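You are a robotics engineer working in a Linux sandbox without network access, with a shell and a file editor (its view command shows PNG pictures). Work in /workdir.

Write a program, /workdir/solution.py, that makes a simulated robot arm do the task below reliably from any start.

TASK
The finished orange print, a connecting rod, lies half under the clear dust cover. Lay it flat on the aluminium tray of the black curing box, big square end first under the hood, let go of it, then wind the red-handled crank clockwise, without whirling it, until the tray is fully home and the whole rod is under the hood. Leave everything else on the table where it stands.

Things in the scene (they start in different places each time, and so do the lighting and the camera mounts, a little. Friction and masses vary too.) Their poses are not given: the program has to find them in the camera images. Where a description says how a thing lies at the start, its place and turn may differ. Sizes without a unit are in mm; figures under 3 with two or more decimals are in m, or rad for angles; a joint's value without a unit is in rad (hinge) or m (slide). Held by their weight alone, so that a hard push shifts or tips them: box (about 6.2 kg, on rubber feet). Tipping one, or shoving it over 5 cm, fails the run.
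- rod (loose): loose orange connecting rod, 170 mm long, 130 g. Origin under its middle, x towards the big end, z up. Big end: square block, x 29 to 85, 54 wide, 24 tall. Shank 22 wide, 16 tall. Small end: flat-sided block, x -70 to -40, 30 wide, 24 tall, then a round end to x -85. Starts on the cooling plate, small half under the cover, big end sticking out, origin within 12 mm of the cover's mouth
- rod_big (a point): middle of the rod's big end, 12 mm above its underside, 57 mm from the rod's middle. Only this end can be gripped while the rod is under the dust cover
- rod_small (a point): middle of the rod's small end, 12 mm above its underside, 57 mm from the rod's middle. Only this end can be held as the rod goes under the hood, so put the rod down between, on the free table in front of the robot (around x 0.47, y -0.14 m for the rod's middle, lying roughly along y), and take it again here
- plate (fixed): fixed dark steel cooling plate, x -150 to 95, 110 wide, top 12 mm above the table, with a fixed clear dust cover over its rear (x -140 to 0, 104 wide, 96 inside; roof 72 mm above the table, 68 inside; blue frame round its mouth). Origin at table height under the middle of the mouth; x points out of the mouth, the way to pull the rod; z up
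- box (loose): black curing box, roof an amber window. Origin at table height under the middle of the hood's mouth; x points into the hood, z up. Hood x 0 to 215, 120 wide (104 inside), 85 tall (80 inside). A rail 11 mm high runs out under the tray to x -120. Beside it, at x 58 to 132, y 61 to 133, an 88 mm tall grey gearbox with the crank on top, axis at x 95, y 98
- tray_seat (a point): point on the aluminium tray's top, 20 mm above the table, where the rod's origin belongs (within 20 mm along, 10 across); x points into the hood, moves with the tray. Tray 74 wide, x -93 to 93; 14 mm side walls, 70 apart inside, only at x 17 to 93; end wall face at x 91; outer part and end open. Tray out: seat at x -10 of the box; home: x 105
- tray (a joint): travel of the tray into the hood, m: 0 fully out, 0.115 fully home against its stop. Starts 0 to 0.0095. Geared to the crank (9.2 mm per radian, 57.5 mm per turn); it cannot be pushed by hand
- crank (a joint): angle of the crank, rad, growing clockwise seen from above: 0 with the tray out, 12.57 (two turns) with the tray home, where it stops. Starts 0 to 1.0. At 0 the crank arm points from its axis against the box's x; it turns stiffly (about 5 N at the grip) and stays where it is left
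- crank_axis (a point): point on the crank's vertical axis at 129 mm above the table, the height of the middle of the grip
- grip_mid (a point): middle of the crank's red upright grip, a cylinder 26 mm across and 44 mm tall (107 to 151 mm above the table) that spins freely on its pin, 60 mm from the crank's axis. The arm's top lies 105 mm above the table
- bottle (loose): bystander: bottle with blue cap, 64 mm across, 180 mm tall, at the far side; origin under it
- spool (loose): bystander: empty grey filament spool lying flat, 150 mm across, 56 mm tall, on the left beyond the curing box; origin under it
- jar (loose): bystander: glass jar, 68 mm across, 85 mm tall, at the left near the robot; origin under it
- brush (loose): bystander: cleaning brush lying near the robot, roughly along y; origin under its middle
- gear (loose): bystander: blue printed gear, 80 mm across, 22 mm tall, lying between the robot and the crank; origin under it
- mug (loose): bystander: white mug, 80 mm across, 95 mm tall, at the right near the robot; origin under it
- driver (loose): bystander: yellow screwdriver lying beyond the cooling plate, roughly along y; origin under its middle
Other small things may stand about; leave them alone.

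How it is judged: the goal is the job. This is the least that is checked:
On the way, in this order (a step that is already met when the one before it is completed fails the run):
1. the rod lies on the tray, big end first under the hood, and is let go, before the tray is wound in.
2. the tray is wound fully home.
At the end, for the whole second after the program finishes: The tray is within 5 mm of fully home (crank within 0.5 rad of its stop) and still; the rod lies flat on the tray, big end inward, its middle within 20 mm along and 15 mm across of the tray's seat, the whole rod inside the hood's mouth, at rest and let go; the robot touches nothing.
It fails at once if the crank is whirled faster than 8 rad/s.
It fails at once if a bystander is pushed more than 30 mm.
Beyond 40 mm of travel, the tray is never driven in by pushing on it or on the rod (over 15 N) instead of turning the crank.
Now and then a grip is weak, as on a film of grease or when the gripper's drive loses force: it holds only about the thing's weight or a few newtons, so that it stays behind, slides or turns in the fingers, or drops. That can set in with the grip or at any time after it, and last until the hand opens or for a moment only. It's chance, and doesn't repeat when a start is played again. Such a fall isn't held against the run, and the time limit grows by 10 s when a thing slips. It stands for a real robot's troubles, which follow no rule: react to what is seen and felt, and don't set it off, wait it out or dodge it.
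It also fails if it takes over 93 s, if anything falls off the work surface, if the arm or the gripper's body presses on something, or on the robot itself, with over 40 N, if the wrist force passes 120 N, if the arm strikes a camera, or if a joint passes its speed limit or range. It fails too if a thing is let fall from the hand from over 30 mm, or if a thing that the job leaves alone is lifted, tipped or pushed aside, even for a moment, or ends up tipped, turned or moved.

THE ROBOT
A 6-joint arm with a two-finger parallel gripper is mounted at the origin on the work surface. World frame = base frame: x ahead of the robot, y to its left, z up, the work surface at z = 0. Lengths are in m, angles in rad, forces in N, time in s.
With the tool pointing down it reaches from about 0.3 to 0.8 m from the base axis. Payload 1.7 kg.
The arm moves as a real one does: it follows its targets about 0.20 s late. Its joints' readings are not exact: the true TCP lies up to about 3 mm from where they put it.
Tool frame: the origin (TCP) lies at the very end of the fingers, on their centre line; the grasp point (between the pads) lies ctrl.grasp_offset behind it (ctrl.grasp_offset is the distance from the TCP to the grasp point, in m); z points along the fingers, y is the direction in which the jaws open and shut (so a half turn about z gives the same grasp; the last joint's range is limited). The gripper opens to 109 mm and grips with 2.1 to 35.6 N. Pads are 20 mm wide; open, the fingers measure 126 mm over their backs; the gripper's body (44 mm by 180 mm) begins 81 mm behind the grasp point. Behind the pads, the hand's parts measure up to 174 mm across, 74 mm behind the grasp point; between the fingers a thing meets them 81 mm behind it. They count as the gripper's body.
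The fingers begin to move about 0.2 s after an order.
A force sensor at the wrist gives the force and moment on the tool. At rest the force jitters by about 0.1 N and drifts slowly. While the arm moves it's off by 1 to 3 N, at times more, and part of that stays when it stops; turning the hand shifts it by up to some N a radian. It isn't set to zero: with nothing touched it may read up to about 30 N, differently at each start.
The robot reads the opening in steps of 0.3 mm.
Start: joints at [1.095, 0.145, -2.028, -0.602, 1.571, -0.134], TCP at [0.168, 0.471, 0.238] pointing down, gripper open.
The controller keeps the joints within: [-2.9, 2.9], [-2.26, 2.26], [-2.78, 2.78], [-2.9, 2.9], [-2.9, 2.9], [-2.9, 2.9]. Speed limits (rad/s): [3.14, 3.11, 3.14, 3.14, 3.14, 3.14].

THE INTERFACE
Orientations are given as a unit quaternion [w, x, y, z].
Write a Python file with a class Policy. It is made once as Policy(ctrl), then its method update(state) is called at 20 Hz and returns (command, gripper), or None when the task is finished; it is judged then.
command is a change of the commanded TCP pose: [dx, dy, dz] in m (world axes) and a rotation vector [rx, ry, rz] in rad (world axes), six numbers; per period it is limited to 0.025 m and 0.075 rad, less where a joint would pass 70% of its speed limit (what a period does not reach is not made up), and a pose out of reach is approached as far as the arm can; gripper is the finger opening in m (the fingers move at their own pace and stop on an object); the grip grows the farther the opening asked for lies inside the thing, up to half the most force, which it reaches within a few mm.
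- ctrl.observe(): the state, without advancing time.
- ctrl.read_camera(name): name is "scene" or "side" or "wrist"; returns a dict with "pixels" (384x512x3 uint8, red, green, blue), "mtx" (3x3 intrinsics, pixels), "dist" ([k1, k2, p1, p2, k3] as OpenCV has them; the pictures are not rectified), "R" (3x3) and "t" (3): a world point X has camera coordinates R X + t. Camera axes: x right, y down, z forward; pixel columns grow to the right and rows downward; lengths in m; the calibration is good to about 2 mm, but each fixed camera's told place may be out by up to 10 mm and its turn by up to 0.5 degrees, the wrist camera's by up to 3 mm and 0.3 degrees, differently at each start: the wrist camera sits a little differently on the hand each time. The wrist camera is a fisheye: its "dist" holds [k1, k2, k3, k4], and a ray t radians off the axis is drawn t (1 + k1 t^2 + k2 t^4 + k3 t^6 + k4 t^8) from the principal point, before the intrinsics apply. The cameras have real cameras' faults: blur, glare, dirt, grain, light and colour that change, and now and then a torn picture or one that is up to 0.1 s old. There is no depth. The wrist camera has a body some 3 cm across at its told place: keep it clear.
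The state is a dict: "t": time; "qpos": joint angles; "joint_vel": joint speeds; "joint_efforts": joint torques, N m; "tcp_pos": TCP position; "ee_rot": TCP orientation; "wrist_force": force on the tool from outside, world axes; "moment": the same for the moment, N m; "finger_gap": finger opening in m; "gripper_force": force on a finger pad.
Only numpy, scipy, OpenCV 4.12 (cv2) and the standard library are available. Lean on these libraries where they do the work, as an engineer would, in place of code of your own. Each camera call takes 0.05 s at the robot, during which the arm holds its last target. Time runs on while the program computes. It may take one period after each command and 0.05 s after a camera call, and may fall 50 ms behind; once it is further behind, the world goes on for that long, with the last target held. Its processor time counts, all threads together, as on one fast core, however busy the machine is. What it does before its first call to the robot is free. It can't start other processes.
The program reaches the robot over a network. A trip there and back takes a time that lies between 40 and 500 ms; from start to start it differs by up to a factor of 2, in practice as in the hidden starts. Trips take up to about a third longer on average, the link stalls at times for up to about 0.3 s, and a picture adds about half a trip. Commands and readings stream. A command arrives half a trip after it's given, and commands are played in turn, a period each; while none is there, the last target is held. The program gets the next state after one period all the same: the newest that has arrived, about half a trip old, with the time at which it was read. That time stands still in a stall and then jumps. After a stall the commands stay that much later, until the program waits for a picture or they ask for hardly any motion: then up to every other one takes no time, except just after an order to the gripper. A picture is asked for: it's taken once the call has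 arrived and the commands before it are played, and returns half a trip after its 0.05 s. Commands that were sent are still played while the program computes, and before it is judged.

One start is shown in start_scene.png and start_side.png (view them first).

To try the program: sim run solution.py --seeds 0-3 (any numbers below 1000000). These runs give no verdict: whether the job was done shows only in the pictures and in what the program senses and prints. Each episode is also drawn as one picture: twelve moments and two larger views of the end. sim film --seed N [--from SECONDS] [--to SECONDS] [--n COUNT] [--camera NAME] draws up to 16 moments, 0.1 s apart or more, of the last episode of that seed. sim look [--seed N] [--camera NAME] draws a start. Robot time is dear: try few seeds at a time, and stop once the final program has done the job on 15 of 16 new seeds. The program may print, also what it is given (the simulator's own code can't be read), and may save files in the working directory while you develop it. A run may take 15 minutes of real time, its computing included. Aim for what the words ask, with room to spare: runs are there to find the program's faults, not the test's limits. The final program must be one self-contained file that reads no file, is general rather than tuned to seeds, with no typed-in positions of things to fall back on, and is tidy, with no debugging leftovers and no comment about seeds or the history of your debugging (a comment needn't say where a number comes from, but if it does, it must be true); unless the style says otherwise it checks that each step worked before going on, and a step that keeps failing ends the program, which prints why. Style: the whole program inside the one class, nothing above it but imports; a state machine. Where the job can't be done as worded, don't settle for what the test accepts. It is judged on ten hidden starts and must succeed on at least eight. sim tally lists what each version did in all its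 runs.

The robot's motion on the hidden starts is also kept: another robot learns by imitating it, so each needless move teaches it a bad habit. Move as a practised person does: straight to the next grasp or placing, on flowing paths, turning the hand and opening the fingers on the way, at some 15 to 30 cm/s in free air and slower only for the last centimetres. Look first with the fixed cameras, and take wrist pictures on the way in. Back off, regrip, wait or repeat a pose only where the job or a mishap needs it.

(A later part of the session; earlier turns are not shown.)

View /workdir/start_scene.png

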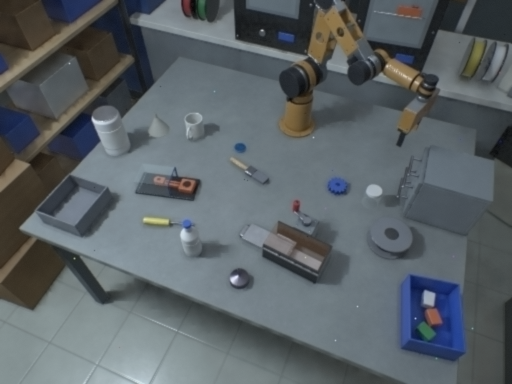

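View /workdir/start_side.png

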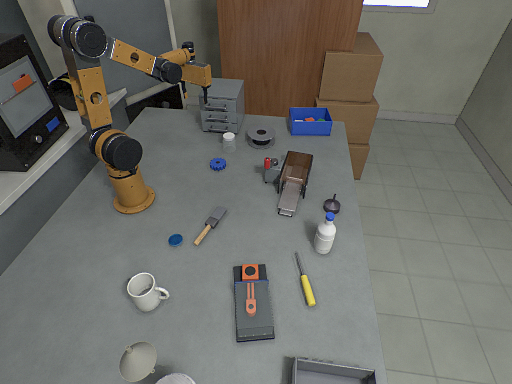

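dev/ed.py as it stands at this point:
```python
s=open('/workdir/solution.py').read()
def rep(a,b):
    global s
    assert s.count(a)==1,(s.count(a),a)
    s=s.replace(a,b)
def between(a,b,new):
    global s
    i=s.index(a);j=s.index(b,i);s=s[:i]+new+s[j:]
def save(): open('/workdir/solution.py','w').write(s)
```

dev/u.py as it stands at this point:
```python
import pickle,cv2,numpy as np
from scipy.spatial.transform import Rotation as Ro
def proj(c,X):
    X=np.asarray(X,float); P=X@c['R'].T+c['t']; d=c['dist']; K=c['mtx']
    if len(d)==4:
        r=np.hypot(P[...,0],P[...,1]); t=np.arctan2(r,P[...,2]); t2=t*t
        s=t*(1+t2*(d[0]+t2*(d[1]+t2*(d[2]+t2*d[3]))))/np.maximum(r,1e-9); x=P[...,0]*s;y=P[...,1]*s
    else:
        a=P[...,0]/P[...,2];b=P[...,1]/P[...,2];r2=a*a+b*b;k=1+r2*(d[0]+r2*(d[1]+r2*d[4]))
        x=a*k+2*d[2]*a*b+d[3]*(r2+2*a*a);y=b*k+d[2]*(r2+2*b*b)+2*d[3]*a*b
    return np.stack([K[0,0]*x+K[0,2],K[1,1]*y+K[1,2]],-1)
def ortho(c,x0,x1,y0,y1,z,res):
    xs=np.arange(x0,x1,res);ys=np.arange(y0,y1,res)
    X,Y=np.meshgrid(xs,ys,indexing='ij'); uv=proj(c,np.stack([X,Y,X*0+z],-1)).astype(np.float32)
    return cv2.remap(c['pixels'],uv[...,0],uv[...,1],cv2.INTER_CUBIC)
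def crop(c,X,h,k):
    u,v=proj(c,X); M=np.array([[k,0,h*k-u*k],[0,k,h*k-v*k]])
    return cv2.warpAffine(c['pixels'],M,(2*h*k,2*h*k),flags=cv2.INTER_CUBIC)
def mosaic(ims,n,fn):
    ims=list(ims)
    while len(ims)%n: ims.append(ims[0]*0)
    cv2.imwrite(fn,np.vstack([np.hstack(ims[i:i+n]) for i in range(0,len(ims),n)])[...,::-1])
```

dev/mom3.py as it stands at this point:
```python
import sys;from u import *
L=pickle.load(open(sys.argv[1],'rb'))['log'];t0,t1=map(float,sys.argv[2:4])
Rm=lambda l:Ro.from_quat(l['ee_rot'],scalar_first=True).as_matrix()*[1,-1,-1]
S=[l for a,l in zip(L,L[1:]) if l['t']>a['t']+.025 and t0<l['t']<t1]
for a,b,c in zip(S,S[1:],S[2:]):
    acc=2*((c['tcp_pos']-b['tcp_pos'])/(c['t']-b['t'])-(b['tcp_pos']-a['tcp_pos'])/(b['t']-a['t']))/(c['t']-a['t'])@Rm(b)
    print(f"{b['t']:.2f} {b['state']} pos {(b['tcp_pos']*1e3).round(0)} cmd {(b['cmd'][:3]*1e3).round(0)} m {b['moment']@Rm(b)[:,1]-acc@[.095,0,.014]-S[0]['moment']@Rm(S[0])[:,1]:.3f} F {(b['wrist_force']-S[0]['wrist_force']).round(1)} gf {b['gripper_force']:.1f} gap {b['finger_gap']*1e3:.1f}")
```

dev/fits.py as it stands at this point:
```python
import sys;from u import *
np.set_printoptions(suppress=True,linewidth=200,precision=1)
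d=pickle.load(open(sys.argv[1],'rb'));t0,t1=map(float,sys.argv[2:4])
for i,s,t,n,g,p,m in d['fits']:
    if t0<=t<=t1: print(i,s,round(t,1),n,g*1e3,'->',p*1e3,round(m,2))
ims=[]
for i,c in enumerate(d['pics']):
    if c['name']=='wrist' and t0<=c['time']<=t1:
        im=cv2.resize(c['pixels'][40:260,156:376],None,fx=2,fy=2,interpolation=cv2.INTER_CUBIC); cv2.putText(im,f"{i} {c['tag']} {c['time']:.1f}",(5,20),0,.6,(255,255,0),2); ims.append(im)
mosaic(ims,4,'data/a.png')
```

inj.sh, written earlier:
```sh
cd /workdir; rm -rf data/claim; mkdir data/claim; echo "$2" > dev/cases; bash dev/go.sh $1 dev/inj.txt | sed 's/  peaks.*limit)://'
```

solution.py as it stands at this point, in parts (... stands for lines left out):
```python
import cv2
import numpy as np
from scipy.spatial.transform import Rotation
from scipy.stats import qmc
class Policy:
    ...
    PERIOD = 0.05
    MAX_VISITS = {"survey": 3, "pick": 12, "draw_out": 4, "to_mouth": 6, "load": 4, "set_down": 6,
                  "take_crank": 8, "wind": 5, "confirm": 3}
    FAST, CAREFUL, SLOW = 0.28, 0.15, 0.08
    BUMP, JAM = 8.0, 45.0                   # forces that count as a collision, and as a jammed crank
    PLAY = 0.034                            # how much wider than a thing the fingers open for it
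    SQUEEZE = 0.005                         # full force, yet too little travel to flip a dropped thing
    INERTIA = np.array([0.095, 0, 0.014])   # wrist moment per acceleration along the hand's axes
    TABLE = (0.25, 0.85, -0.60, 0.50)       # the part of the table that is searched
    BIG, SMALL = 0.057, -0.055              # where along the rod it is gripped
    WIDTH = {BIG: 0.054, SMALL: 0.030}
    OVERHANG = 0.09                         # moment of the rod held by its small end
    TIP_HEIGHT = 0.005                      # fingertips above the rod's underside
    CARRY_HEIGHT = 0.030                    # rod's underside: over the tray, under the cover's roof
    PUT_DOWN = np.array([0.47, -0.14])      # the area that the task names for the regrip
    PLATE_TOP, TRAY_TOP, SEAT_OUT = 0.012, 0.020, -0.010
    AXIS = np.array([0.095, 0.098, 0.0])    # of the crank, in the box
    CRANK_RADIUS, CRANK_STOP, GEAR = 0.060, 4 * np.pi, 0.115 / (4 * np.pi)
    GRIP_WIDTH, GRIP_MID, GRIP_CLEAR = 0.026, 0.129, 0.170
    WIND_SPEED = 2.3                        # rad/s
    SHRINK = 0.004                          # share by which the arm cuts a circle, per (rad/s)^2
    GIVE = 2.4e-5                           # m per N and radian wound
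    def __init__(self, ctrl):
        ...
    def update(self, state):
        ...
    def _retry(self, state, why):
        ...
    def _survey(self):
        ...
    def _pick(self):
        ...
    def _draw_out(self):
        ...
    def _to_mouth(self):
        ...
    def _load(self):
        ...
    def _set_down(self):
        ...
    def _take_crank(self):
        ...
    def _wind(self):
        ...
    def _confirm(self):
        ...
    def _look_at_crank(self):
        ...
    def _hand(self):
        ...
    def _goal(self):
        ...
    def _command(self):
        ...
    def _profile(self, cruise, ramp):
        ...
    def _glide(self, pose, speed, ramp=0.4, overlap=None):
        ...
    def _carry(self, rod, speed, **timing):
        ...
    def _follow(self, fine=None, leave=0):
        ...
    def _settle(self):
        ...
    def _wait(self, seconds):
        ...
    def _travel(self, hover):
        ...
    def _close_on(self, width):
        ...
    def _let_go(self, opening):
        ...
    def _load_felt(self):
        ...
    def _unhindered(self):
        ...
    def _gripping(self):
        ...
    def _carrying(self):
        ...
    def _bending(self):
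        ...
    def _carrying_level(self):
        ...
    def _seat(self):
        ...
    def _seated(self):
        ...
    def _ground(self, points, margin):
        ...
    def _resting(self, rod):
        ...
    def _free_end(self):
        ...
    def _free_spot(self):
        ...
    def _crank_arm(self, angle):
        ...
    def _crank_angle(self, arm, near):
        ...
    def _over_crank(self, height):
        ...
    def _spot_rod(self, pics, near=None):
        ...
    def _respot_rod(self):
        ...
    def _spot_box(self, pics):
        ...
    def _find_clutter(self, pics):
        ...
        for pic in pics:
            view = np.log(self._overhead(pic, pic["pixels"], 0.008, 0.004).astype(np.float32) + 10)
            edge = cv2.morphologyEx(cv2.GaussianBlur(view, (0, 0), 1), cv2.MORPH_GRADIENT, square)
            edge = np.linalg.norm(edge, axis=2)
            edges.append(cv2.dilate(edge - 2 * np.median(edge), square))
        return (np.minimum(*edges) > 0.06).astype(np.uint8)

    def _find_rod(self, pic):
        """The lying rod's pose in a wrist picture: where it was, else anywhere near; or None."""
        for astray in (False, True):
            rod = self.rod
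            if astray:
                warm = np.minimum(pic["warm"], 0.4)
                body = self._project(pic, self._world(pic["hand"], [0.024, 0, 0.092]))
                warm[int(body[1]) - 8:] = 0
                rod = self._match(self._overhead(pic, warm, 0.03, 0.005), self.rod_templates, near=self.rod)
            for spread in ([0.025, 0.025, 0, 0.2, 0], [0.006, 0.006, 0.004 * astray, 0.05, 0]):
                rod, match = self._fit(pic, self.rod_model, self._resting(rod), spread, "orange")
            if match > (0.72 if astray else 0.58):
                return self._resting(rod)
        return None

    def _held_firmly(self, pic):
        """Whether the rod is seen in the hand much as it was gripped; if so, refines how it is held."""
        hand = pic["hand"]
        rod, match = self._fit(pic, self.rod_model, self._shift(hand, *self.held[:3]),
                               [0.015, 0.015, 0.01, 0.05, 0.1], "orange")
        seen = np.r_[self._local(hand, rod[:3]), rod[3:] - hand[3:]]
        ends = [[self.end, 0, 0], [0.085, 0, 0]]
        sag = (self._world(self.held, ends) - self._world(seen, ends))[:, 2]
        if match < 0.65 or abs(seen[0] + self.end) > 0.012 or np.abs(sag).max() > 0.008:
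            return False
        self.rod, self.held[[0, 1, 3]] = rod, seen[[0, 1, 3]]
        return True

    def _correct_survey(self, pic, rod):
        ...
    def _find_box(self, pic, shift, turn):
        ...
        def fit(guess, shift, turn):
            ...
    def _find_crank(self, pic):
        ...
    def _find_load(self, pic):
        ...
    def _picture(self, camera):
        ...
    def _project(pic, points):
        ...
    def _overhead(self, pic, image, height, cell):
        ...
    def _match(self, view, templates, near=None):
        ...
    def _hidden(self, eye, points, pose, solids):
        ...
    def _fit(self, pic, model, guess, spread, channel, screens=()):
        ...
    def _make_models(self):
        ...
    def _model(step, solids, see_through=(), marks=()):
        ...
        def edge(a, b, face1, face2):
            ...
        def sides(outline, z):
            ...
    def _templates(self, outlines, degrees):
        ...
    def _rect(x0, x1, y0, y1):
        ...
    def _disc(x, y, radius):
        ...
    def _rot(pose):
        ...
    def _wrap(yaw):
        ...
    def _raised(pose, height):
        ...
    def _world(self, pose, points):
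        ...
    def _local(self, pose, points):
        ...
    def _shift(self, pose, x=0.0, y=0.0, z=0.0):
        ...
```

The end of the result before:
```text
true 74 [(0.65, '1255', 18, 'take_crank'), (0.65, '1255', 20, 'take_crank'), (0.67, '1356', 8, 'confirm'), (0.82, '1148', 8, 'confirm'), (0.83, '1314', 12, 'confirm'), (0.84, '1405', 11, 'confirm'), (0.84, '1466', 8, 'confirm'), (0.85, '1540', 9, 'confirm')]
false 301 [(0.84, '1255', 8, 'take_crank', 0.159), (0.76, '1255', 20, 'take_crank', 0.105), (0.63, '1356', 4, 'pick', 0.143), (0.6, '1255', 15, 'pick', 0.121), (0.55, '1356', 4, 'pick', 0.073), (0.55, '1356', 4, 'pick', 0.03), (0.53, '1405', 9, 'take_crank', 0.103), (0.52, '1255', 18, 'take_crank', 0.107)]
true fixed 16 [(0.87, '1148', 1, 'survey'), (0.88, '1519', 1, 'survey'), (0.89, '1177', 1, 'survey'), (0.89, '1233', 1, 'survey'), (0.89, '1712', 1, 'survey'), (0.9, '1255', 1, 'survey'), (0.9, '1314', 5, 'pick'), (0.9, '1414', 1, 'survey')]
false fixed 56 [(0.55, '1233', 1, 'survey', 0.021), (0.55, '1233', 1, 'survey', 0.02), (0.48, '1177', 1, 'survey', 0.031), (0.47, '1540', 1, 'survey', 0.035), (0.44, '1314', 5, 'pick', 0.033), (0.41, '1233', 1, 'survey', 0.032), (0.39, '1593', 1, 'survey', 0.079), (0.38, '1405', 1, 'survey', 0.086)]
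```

```bash
cd /workdir/dev; python3 - <<'E'
from ed import *
between("    def _find_rod","    def _held_firmly",'''    def _find_rod(self, pic):
        """The lying rod's pose in a wrist picture: where it was, else anywhere near; or None."""
        def fit(rod, heave):
            for spread in ([0.025, 0.025, 0, 0.2, 0], [0.006, 0.006, heave, 0.05, 0]):
                rod, match = self._fit(pic, self.rod_model, self._resting(rod), spread, "orange")
            return self._resting(rod), match

        rod, match = fit(self.rod, 0)
        if match < 0.8:
            warm = np.minimum(pic["warm"], 0.4)
            body = self._project(pic, self._world(pic["hand"], [0.024, 0, 0.092]))
            warm[int(body[1]) - 8:] = 0                 # the hand's body is orange too
            rough = self._match(self._overhead(pic, warm, 0.03, 0.005), self.rod_templates, self.rod)
            other, better = fit(rough, 0.004)
            if better > max(match + 0.05, 0.72):
                return other
        return rod if match > 0.58 else None

''')
save()
E
cd ..; bash dev/inj.sh 10-15 "[('draw_out',1.3,0.4,.058),('draw_out',1.3,0.4,.058),('draw_out',1.3,0.4,.058),('wind',0.9,0.8,.0259),('wind',3.0,1.8,.0259),('draw_out',0,9,.05405)]"
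```

```text
seed 10: ran (32.48 s, 0.1 s of it while the program computed)
 {'wrist_N': 28.33, 'joint_speed': 0.3}
  printed:
    CASE ('draw_out', 1.3, 0.4, 0.058)
    8.6 s: the rod slipped or caught on its way out
    14.0 s: the rod slipped or caught on its way to the tray
    Done: the rod is under the hood and the tray is home.
    survey@0.0 pick@0.4 draw_out@6.1 set_down@8.6 pick@9.4 to_mouth@11.6 set_down@14.0 pick@15.5 to_mouth@17.4 load@19.0 take_crank@20.8 wind@23.6 confirm@30.2 done@31.0
    angle-stop -0.004 rod-seat [-0.0008 -0.0011  0.    ] aim 0.0015
    /workdir/data/r_1405.pkl
seed 11: ran (27.27 s, 0.07 s of it while the program computed)
 {'wrist_N': 23.18, 'joint_speed': 0.29}
  printed:
    CASE ('wind', 0.9, 0.8, 0.0259)
    Done: the rod is under the hood and the tray is home.
    survey@0.0 pick@0.4 draw_out@6.0 pick@8.3 to_mouth@10.7 load@12.6 take_crank@14.4 wind@18.4 confirm@24.9 done@25.8
    angle-stop -0.007 rod-seat [-0.0012 -0.0021  0.    ] aim -0.0012
    /workdir/data/r_1520.pkl
seed 12: ran (26.8 s, 0.07 s of it while the program computed)
 {'wrist_N': 21.25, 'joint_speed': 0.27}
  printed:
    CASE ('draw_out', 1.3, 0.4, 0.058)
    8.2 s: the rod slipped or caught on its way out
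    Done: the rod is under the hood and the tray is home.
    survey@0.0 pick@0.4 draw_out@6.0 set_down@8.2 pick@8.9 to_mouth@11.1 load@13.2 take_crank@15.0 wind@17.7 confirm@24.5 done@25.4
    angle-stop -0.027 rod-seat [-0.0002 -0.0033  0.    ] aim -0.0002
    /workdir/data/r_1808.pkl
seed 13: ran (27.09 s, 0.08 s of it while the program computed)
 {'wrist_N': 35.6, 'joint_speed': 0.27}
  printed:
    CASE ('draw_out', 1.3, 0.4, 0.058)
    8.2 s: the rod slipped or caught on its way out
    Done: the rod is under the hood and the tray is home.
    survey@0.0 pick@0.4 draw_out@5.6 set_down@8.2 pick@8.9 to_mouth@11.1 load@13.1 take_crank@15.1 wind@17.8 confirm@24.7 done@25.6
    angle-stop -0.017 rod-seat [-0.     -0.0037  0.    ] aim -0.002
    /workdir/data/r_1233.pkl
seed 14: ran (31.31 s, 0.07 s of it while the program computed)
 {'wrist_N': 29.45, 'joint_speed': 0.28}
  printed:
    CASE ('wind', 3.0, 1.8, 0.0259)
    22.7 s: the crank slipped from the fingers or jammed
    Done: the rod is under the hood and the tray is home.
    survey@0.0 pick@0.5 draw_out@6.0 pick@8.5 to_mouth@10.9 load@13.5 take_crank@15.3 wind@18.2 take_crank@22.7 wind@25.2 confirm@28.9 done@29.8
    angle-stop -0.012 rod-seat [-0.0008 -0.0023  0.    ] aim -0.001
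    /workdir/data/r_1466.pkl
seed 15: ran (35.89 s, 0.06 s of it while the program computed)
 {'wrist_N': 48.92, 'joint_speed': 0.29}
  printed:
    CASE ('draw_out', 0, 9, 0.05405)
    7.4 s: the rod slipped or caught on its way out
    16.8 s: the rod slipped or caught on its way to the tray
    Done: the rod is under the hood and the tray is home.
    survey@0.0 pick@0.4 draw_out@5.7 set_down@7.4 pick@8.8 draw_out@10.8 pick@13.3 to_mouth@15.7 set_down@16.8 pick@18.1 to_mouth@20.0 load@22.2 take_crank@24.0 wind@26.8 confirm@33.5 done@34.4
    angle-stop -0.014 rod-seat [-0.0006 -0.0035 -0.    ] aim 0.0024
    /workdir/data/r_1255.pkl
6 run
```

```bash
cd /workdir; cat > dev/sum.py <<'E'
import sys,itertools;from u import *
np.set_printoptions(suppress=True,linewidth=200,precision=1)
for fn in sys.argv[1:]:
    d=pickle.load(open(f'data/r_{fn}.pkl','rb'));L=d['log'];F0=L[2]['wrist_force']
    print(fn,' '.join(f"{k}:{max(np.linalg.norm(l['wrist_force']-F0) for l in g):.0f}" for k,g in itertools.groupby(L,lambda l:l['state'])))
    B=[f for f in d['fits'] if f[3]=='box'];print('    box moved',(B[-1][5]-B[0][5])[[0,1,3]]*1e3,' '.join(f"{f[3][:3]}{f[6]:.2f}"[:3]+f"{f[6]*100:.0f}" for f in d['fits']))
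E
python3 dev/sum.py 1405 1520 1808 1233 1466 1255; python3 dev/mom3.py data/r_1405.pkl 12.4 13.8;  python3 dev/mom3.py data/r_1255.pkl 15.9 16.5; python3 dev/fits.py data/r_1520.pkl 14 19
```

View /workdir/data/a.png

```text
1405 survey:0 pick:3 draw_out:5 set_down:1 pick:2 to_mouth:28 set_down:3 pick:2 to_mouth:3 load:3 take_crank:3 wind:29 confirm:2 done:1
    box moved [  2.8   6.6 -12.5] rod72 rod91 hoo88 gri100 hoo90 gri100 rod100 rod97 pla100 rod57 rod98 rod94 rod95 rod93 box88 rod92 rod92 rod93 box85 rod88 rod88 box89 gri100 pin100 hub92 gri100 pin79 hub88 box85 gri100 pin100 hub88 rod83 rod84
1520 survey:0 pick:3 draw_out:3 pick:2 to_mouth:3 load:3 take_crank:8 wind:26 confirm:2 done:1
    box moved [2.4 0.8 9.3] rod70 rod94 hoo89 gri78 hoo87 gri100 rod96 rod95 pla100 box90 rod90 rod90 rod93 box81 rod91 rod91 box84 gri15 pin25 hub92 box85 gri100 pin100 hub100 gri81 pin83 hub96 box87 gri100 pin54 hub96 rod82 rod82
1808 survey:0 pick:3 draw_out:3 set_down:1 pick:2 to_mouth:4 load:2 take_crank:7 wind:25 confirm:2 done:0
    box moved [ 1.3 -0.9  6. ] rod75 rod94 hoo73 gri100 hoo95 gri100 rod99 rod99 pla100 rod58 rod95 rod91 rod90 rod93 box78 rod90 rod90 box85 gri100 pin100 hub96 gri100 pin100 hub96 box84 gri100 pin100 hub100 rod85 rod86
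1233 survey:0 pick:3 draw_out:40 set_down:1 pick:2 to_mouth:5 load:3 take_crank:5 wind:33 confirm:2 done:1
    box moved [ 1.4 -0.6  5.9] rod74 rod89 hoo85 gri100 hoo88 gri100 rod99 rod97 pla100 rod53 rod95 rod93 rod93 rod93 box85 rod93 rod93 box85 gri100 pin100 hub100 gri100 pin100 hub100 box87 gri100 pin100 hub100 rod87 rod87
1466 survey:0 pick:3 draw_out:11 pick:2 to_mouth:3 load:3 take_crank:8 wind:20 take_crank:18 wind:30 confirm:1 done:1
    box moved [ 2.9  1.  -0.8] rod69 rod90 hoo82 gri100 hoo91 gri100 rod100 rod100 pla100 box79 rod92 rod92 rod93 box77 rod88 rod88 box85 gri100 pin100 hub88 gri100 pin100 hub83 box84 gri100 pin83 hub94 rod85 rod85 gri100 pin100 hub96 box80 gri100 pin100 hub83 rod83 rod83
1255 survey:0 pick:3 draw_out:7 set_down:50 pick:2 draw_out:4 pick:2 to_mouth:4 set_down:3 pick:2 to_mouth:3 load:5 take_crank:8 wind:29 confirm:2 done:1
    box moved [  1.9  -0.3 -10.1] rod76 rod90 hoo71 gri100 hoo95 gri100 rod97 rod97 pla99 rod98 rod98 box87 rod93 rod93 rod92 box94 rod91 rod91 rod92 box73 rod88 rod88 box79 gri100 pin100 hub88 gri100 pin100 hub83 box75 gri100 pin100 hub88 rod85 rod85
12.50 to_mouth pos [ 564. -173.   36.] cmd [ 588. -140.   35.] m -0.018 F [-0.   0.1  0.7] gf 17.8 gap 29.9
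12.55 to_mouth pos [ 569. -168.   37.] cmd [ 593. -134.   35.] m -0.029 F [ 0.  -0.2  0.2] gf 17.8 gap 29.9
12.59 to_mouth pos [ 572. -163.   38.] cmd [ 597. -128.   35.] m -0.021 F [0.9 0.6 0.6] gf 17.8 gap 29.9
12.64 to_mouth pos [ 576. -158.   38.] cmd [ 601. -121.   35.] m -0.034 F [ 2.   0.3 -0.2] gf 17.8 gap 29.9
12.69 to_mouth pos [ 580. -152.   38.] cmd [ 605. -115.   35.] m -0.030 F [ 2.   0.3 -1.1] gf 17.8 gap 29.9
12.75 to_mouth pos [ 585. -145.   38.] cmd [ 609. -109.   35.] m -0.009 F [1.7 0.3 1. ] gf 17.8 gap 29.9
12.79 to_mouth pos [ 588. -140.   38.] cmd [ 613. -103.   35.] m -0.028 F [2.5 1.  0.6] gf 17.8 gap 29.9
12.85 to_mouth pos [ 593. -133.   38.] cmd [617. -97.  35.] m -0.031 F [ 1.7 -0.3  0.3] gf 17.8 gap 29.9
12.90 to_mouth pos [ 597. -127.   38.] cmd [621. -91.  35.] m -0.020 F [2.1 1.5 0.6] gf 17.8 gap 29.9
12.94 to_mouth pos [ 601. -122.   38.] cmd [626. -85.  35.] m 0.015 F [2.2 0.3 0.4] gf 17.8 gap 29.9
13.15 to_mouth pos [ 616. -108.   39.] cmd [635. -72.  36.] m 4.407 F [ -6.6 -21.3   5.1] gf 17.9 gap 30.1
13.20 to_mouth pos [ 618. -104.   39.] cmd [630. -82.  37.] m 4.013 F [ -6.8 -19.3   5.1] gf 17.9 gap 30.1
13.24 to_mouth pos [ 619. -102.   39.] cmd [624. -93.  38.] m 4.492 F [ -6.8 -22.3   5.5] gf 17.9 gap 30.1
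13.30 to_mouth pos [621. -98.  39.] cmd [ 619. -103.   39.] m 4.478 F [ -7.2 -22.7   5.3] gf 17.9 gap 30.1
13.35 to_mouth pos [624. -94.  39.] cmd [ 616. -108.   39.] m 5.029 F [ -9.  -24.8   5.6] gf 18.0 gap 30.1
13.39 to_mouth pos [627. -90.  39.] cmd [ 616. -108.   39.] m 3.973 F [ -5.7 -18.6   4.8] gf 17.8 gap 30.1
13.45 to_mouth pos [631. -85.  39.] cmd [ 616. -108.   39.] m 3.573 F [ -3.3 -16.9   3.9] gf 17.8 gap 30.1
13.50 to_mouth pos [632. -83.  39.] cmd [ 616. -108.   39.] m 2.442 F [-2.3 -9.8  2.9] gf 17.7 gap 29.9
13.55 to_mouth pos [631. -83.  39.] cmd [ 616. -108.   39.] m 0.955 F [ 2.6 -3.6  2.4] gf 17.7 gap 29.9
13.59 to_mouth pos [629. -84.  37.] cmd [ 616. -108.   39.] m -0.070 F [2.2 1.  0.6] gf 17.8 gap 29.9
13.65 to_mouth pos [624. -89.  36.] cmd [ 616. -108.   39.] m 0.067 F [ 0.8  0.6 -0.5] gf 17.8 gap 29.9
13.69 to_mouth pos [621. -94.  36.] cmd [ 616. -108.   39.] m -0.000 F [ 0.5  1.1 -0.2] gf 17.8 gap 29.9
15.97 to_mouth pos [ 533. -175.    7.] cmd [ 533. -175.   30.] m 0.067 F [ 0.7 -0.5 -4.1] gf 17.7 gap 29.9
16.02 to_mouth pos [ 533. -175.    8.] cmd [ 533. -175.   33.] m 0.154 F [-0.1 -1.1 -5.2] gf 17.7 gap 29.9
16.07 to_mouth pos [ 533. -175.   11.] cmd [ 533. -175.   35.] m 0.166 F [-0.2  0.  -5.1] gf 17.7 gap 29.9
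16.12 to_mouth pos [ 534. -175.   16.] cmd [ 533. -175.   35.] m 0.068 F [ 0.1  0.1 -4.6] gf 17.8 gap 29.9
16.17 to_mouth pos [ 535. -176.   22.] cmd [ 534. -173.   35.] m 0.077 F [ 0.  -0.2 -4.4] gf 17.8 gap 29.9
16.22 to_mouth pos [ 535. -176.   27.] cmd [ 535. -174.   31.] m 0.102 F [ 0.8  0.7 -4.9] gf 17.8 gap 29.9
16.27 to_mouth pos [ 535. -176.   31.] cmd [ 535. -176.   27.] m 0.196 F [ 1.8 -0.1 -4.2] gf 17.8 gap 29.9
16.32 to_mouth pos [ 535. -176.   34.] cmd [ 535. -176.   27.] m 0.132 F [ 0.9  0.3 -4.4] gf 17.8 gap 29.9
16.37 to_mouth pos [ 535. -176.   35.] cmd [ 535. -176.   27.] m 0.174 F [ 0.5  0.2 -4.4] gf 17.8 gap 29.9
16.42 to_mouth pos [ 535. -176.   35.] cmd [ 535. -176.   27.] m 0.161 F [-0.3  0.4 -5.3] gf 17.8 gap 29.9
6 load 14.2 rod_model [ 531.5   51.3   20.  1337.7    0. ] -> [ 531.    49.3   20.  1339.7    0. ] 0.91
6 load 14.2 rod_model [ 531.    49.3   20.  1339.7    0. ] -> [ 531.    49.3   20.  1339.7    0. ] 0.91
7 take_crank 15.9 box [ 532.4   55.1    0.  1337.7    0. ] -> [ 534.3   55.     0.  1335.6   -0. ] 0.84
7 take_crank 15.9 grip_model [500.5 124.9   0.    0.    0. ] -> [510.2 119.    0.    0.    0. ] 0.15
7 take_crank 15.9 pin_model [510.2 119.    0.    0.    0. ] -> [512.7 115.6   0.    0.    0. ] 0.25
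7 take_crank 15.9 hub_model [461.2 170.2   0.    0.    0. ] -> [459.8 169.6  -0.    0.   -0. ] 0.92
8 take_crank 16.7 box [ 534.3   55.     0.  1335.6    0. ] -> [ 534.5   55.     0.  1338.5   -0. ] 0.85
8 take_crank 16.7 grip_model [413.3 133.6   0.    0.    0. ] -> [410.5 131.1  -0.   -0.    0. ] 1.0
8 take_crank 16.7 pin_model [410.5 131.1  -0.   -0.    0. ] -> [413.1 132.2  -0.   -0.    0. ] 1.0
8 take_crank 16.7 hub_model [461. 170.   0.   0.   0.] -> [460.  169.3  -0.    0.   -0. ] 1.0
9 wind 18.4 grip_model [410.5 135.5   0.    0.    0. ] -> [412.5 131.5  -0.   -0.    0. ] 0.81
9 wind 18.4 pin_model [412.5 131.5  -0.   -0.    0. ] -> [412.5 132.4  -0.   -0.   -0. ] 0.83
9 wind 18.4 hub_model [460.  169.3   0.    0.    0. ] -> [459.7 169.9  -0.    0.   -0. ] 0.96
```

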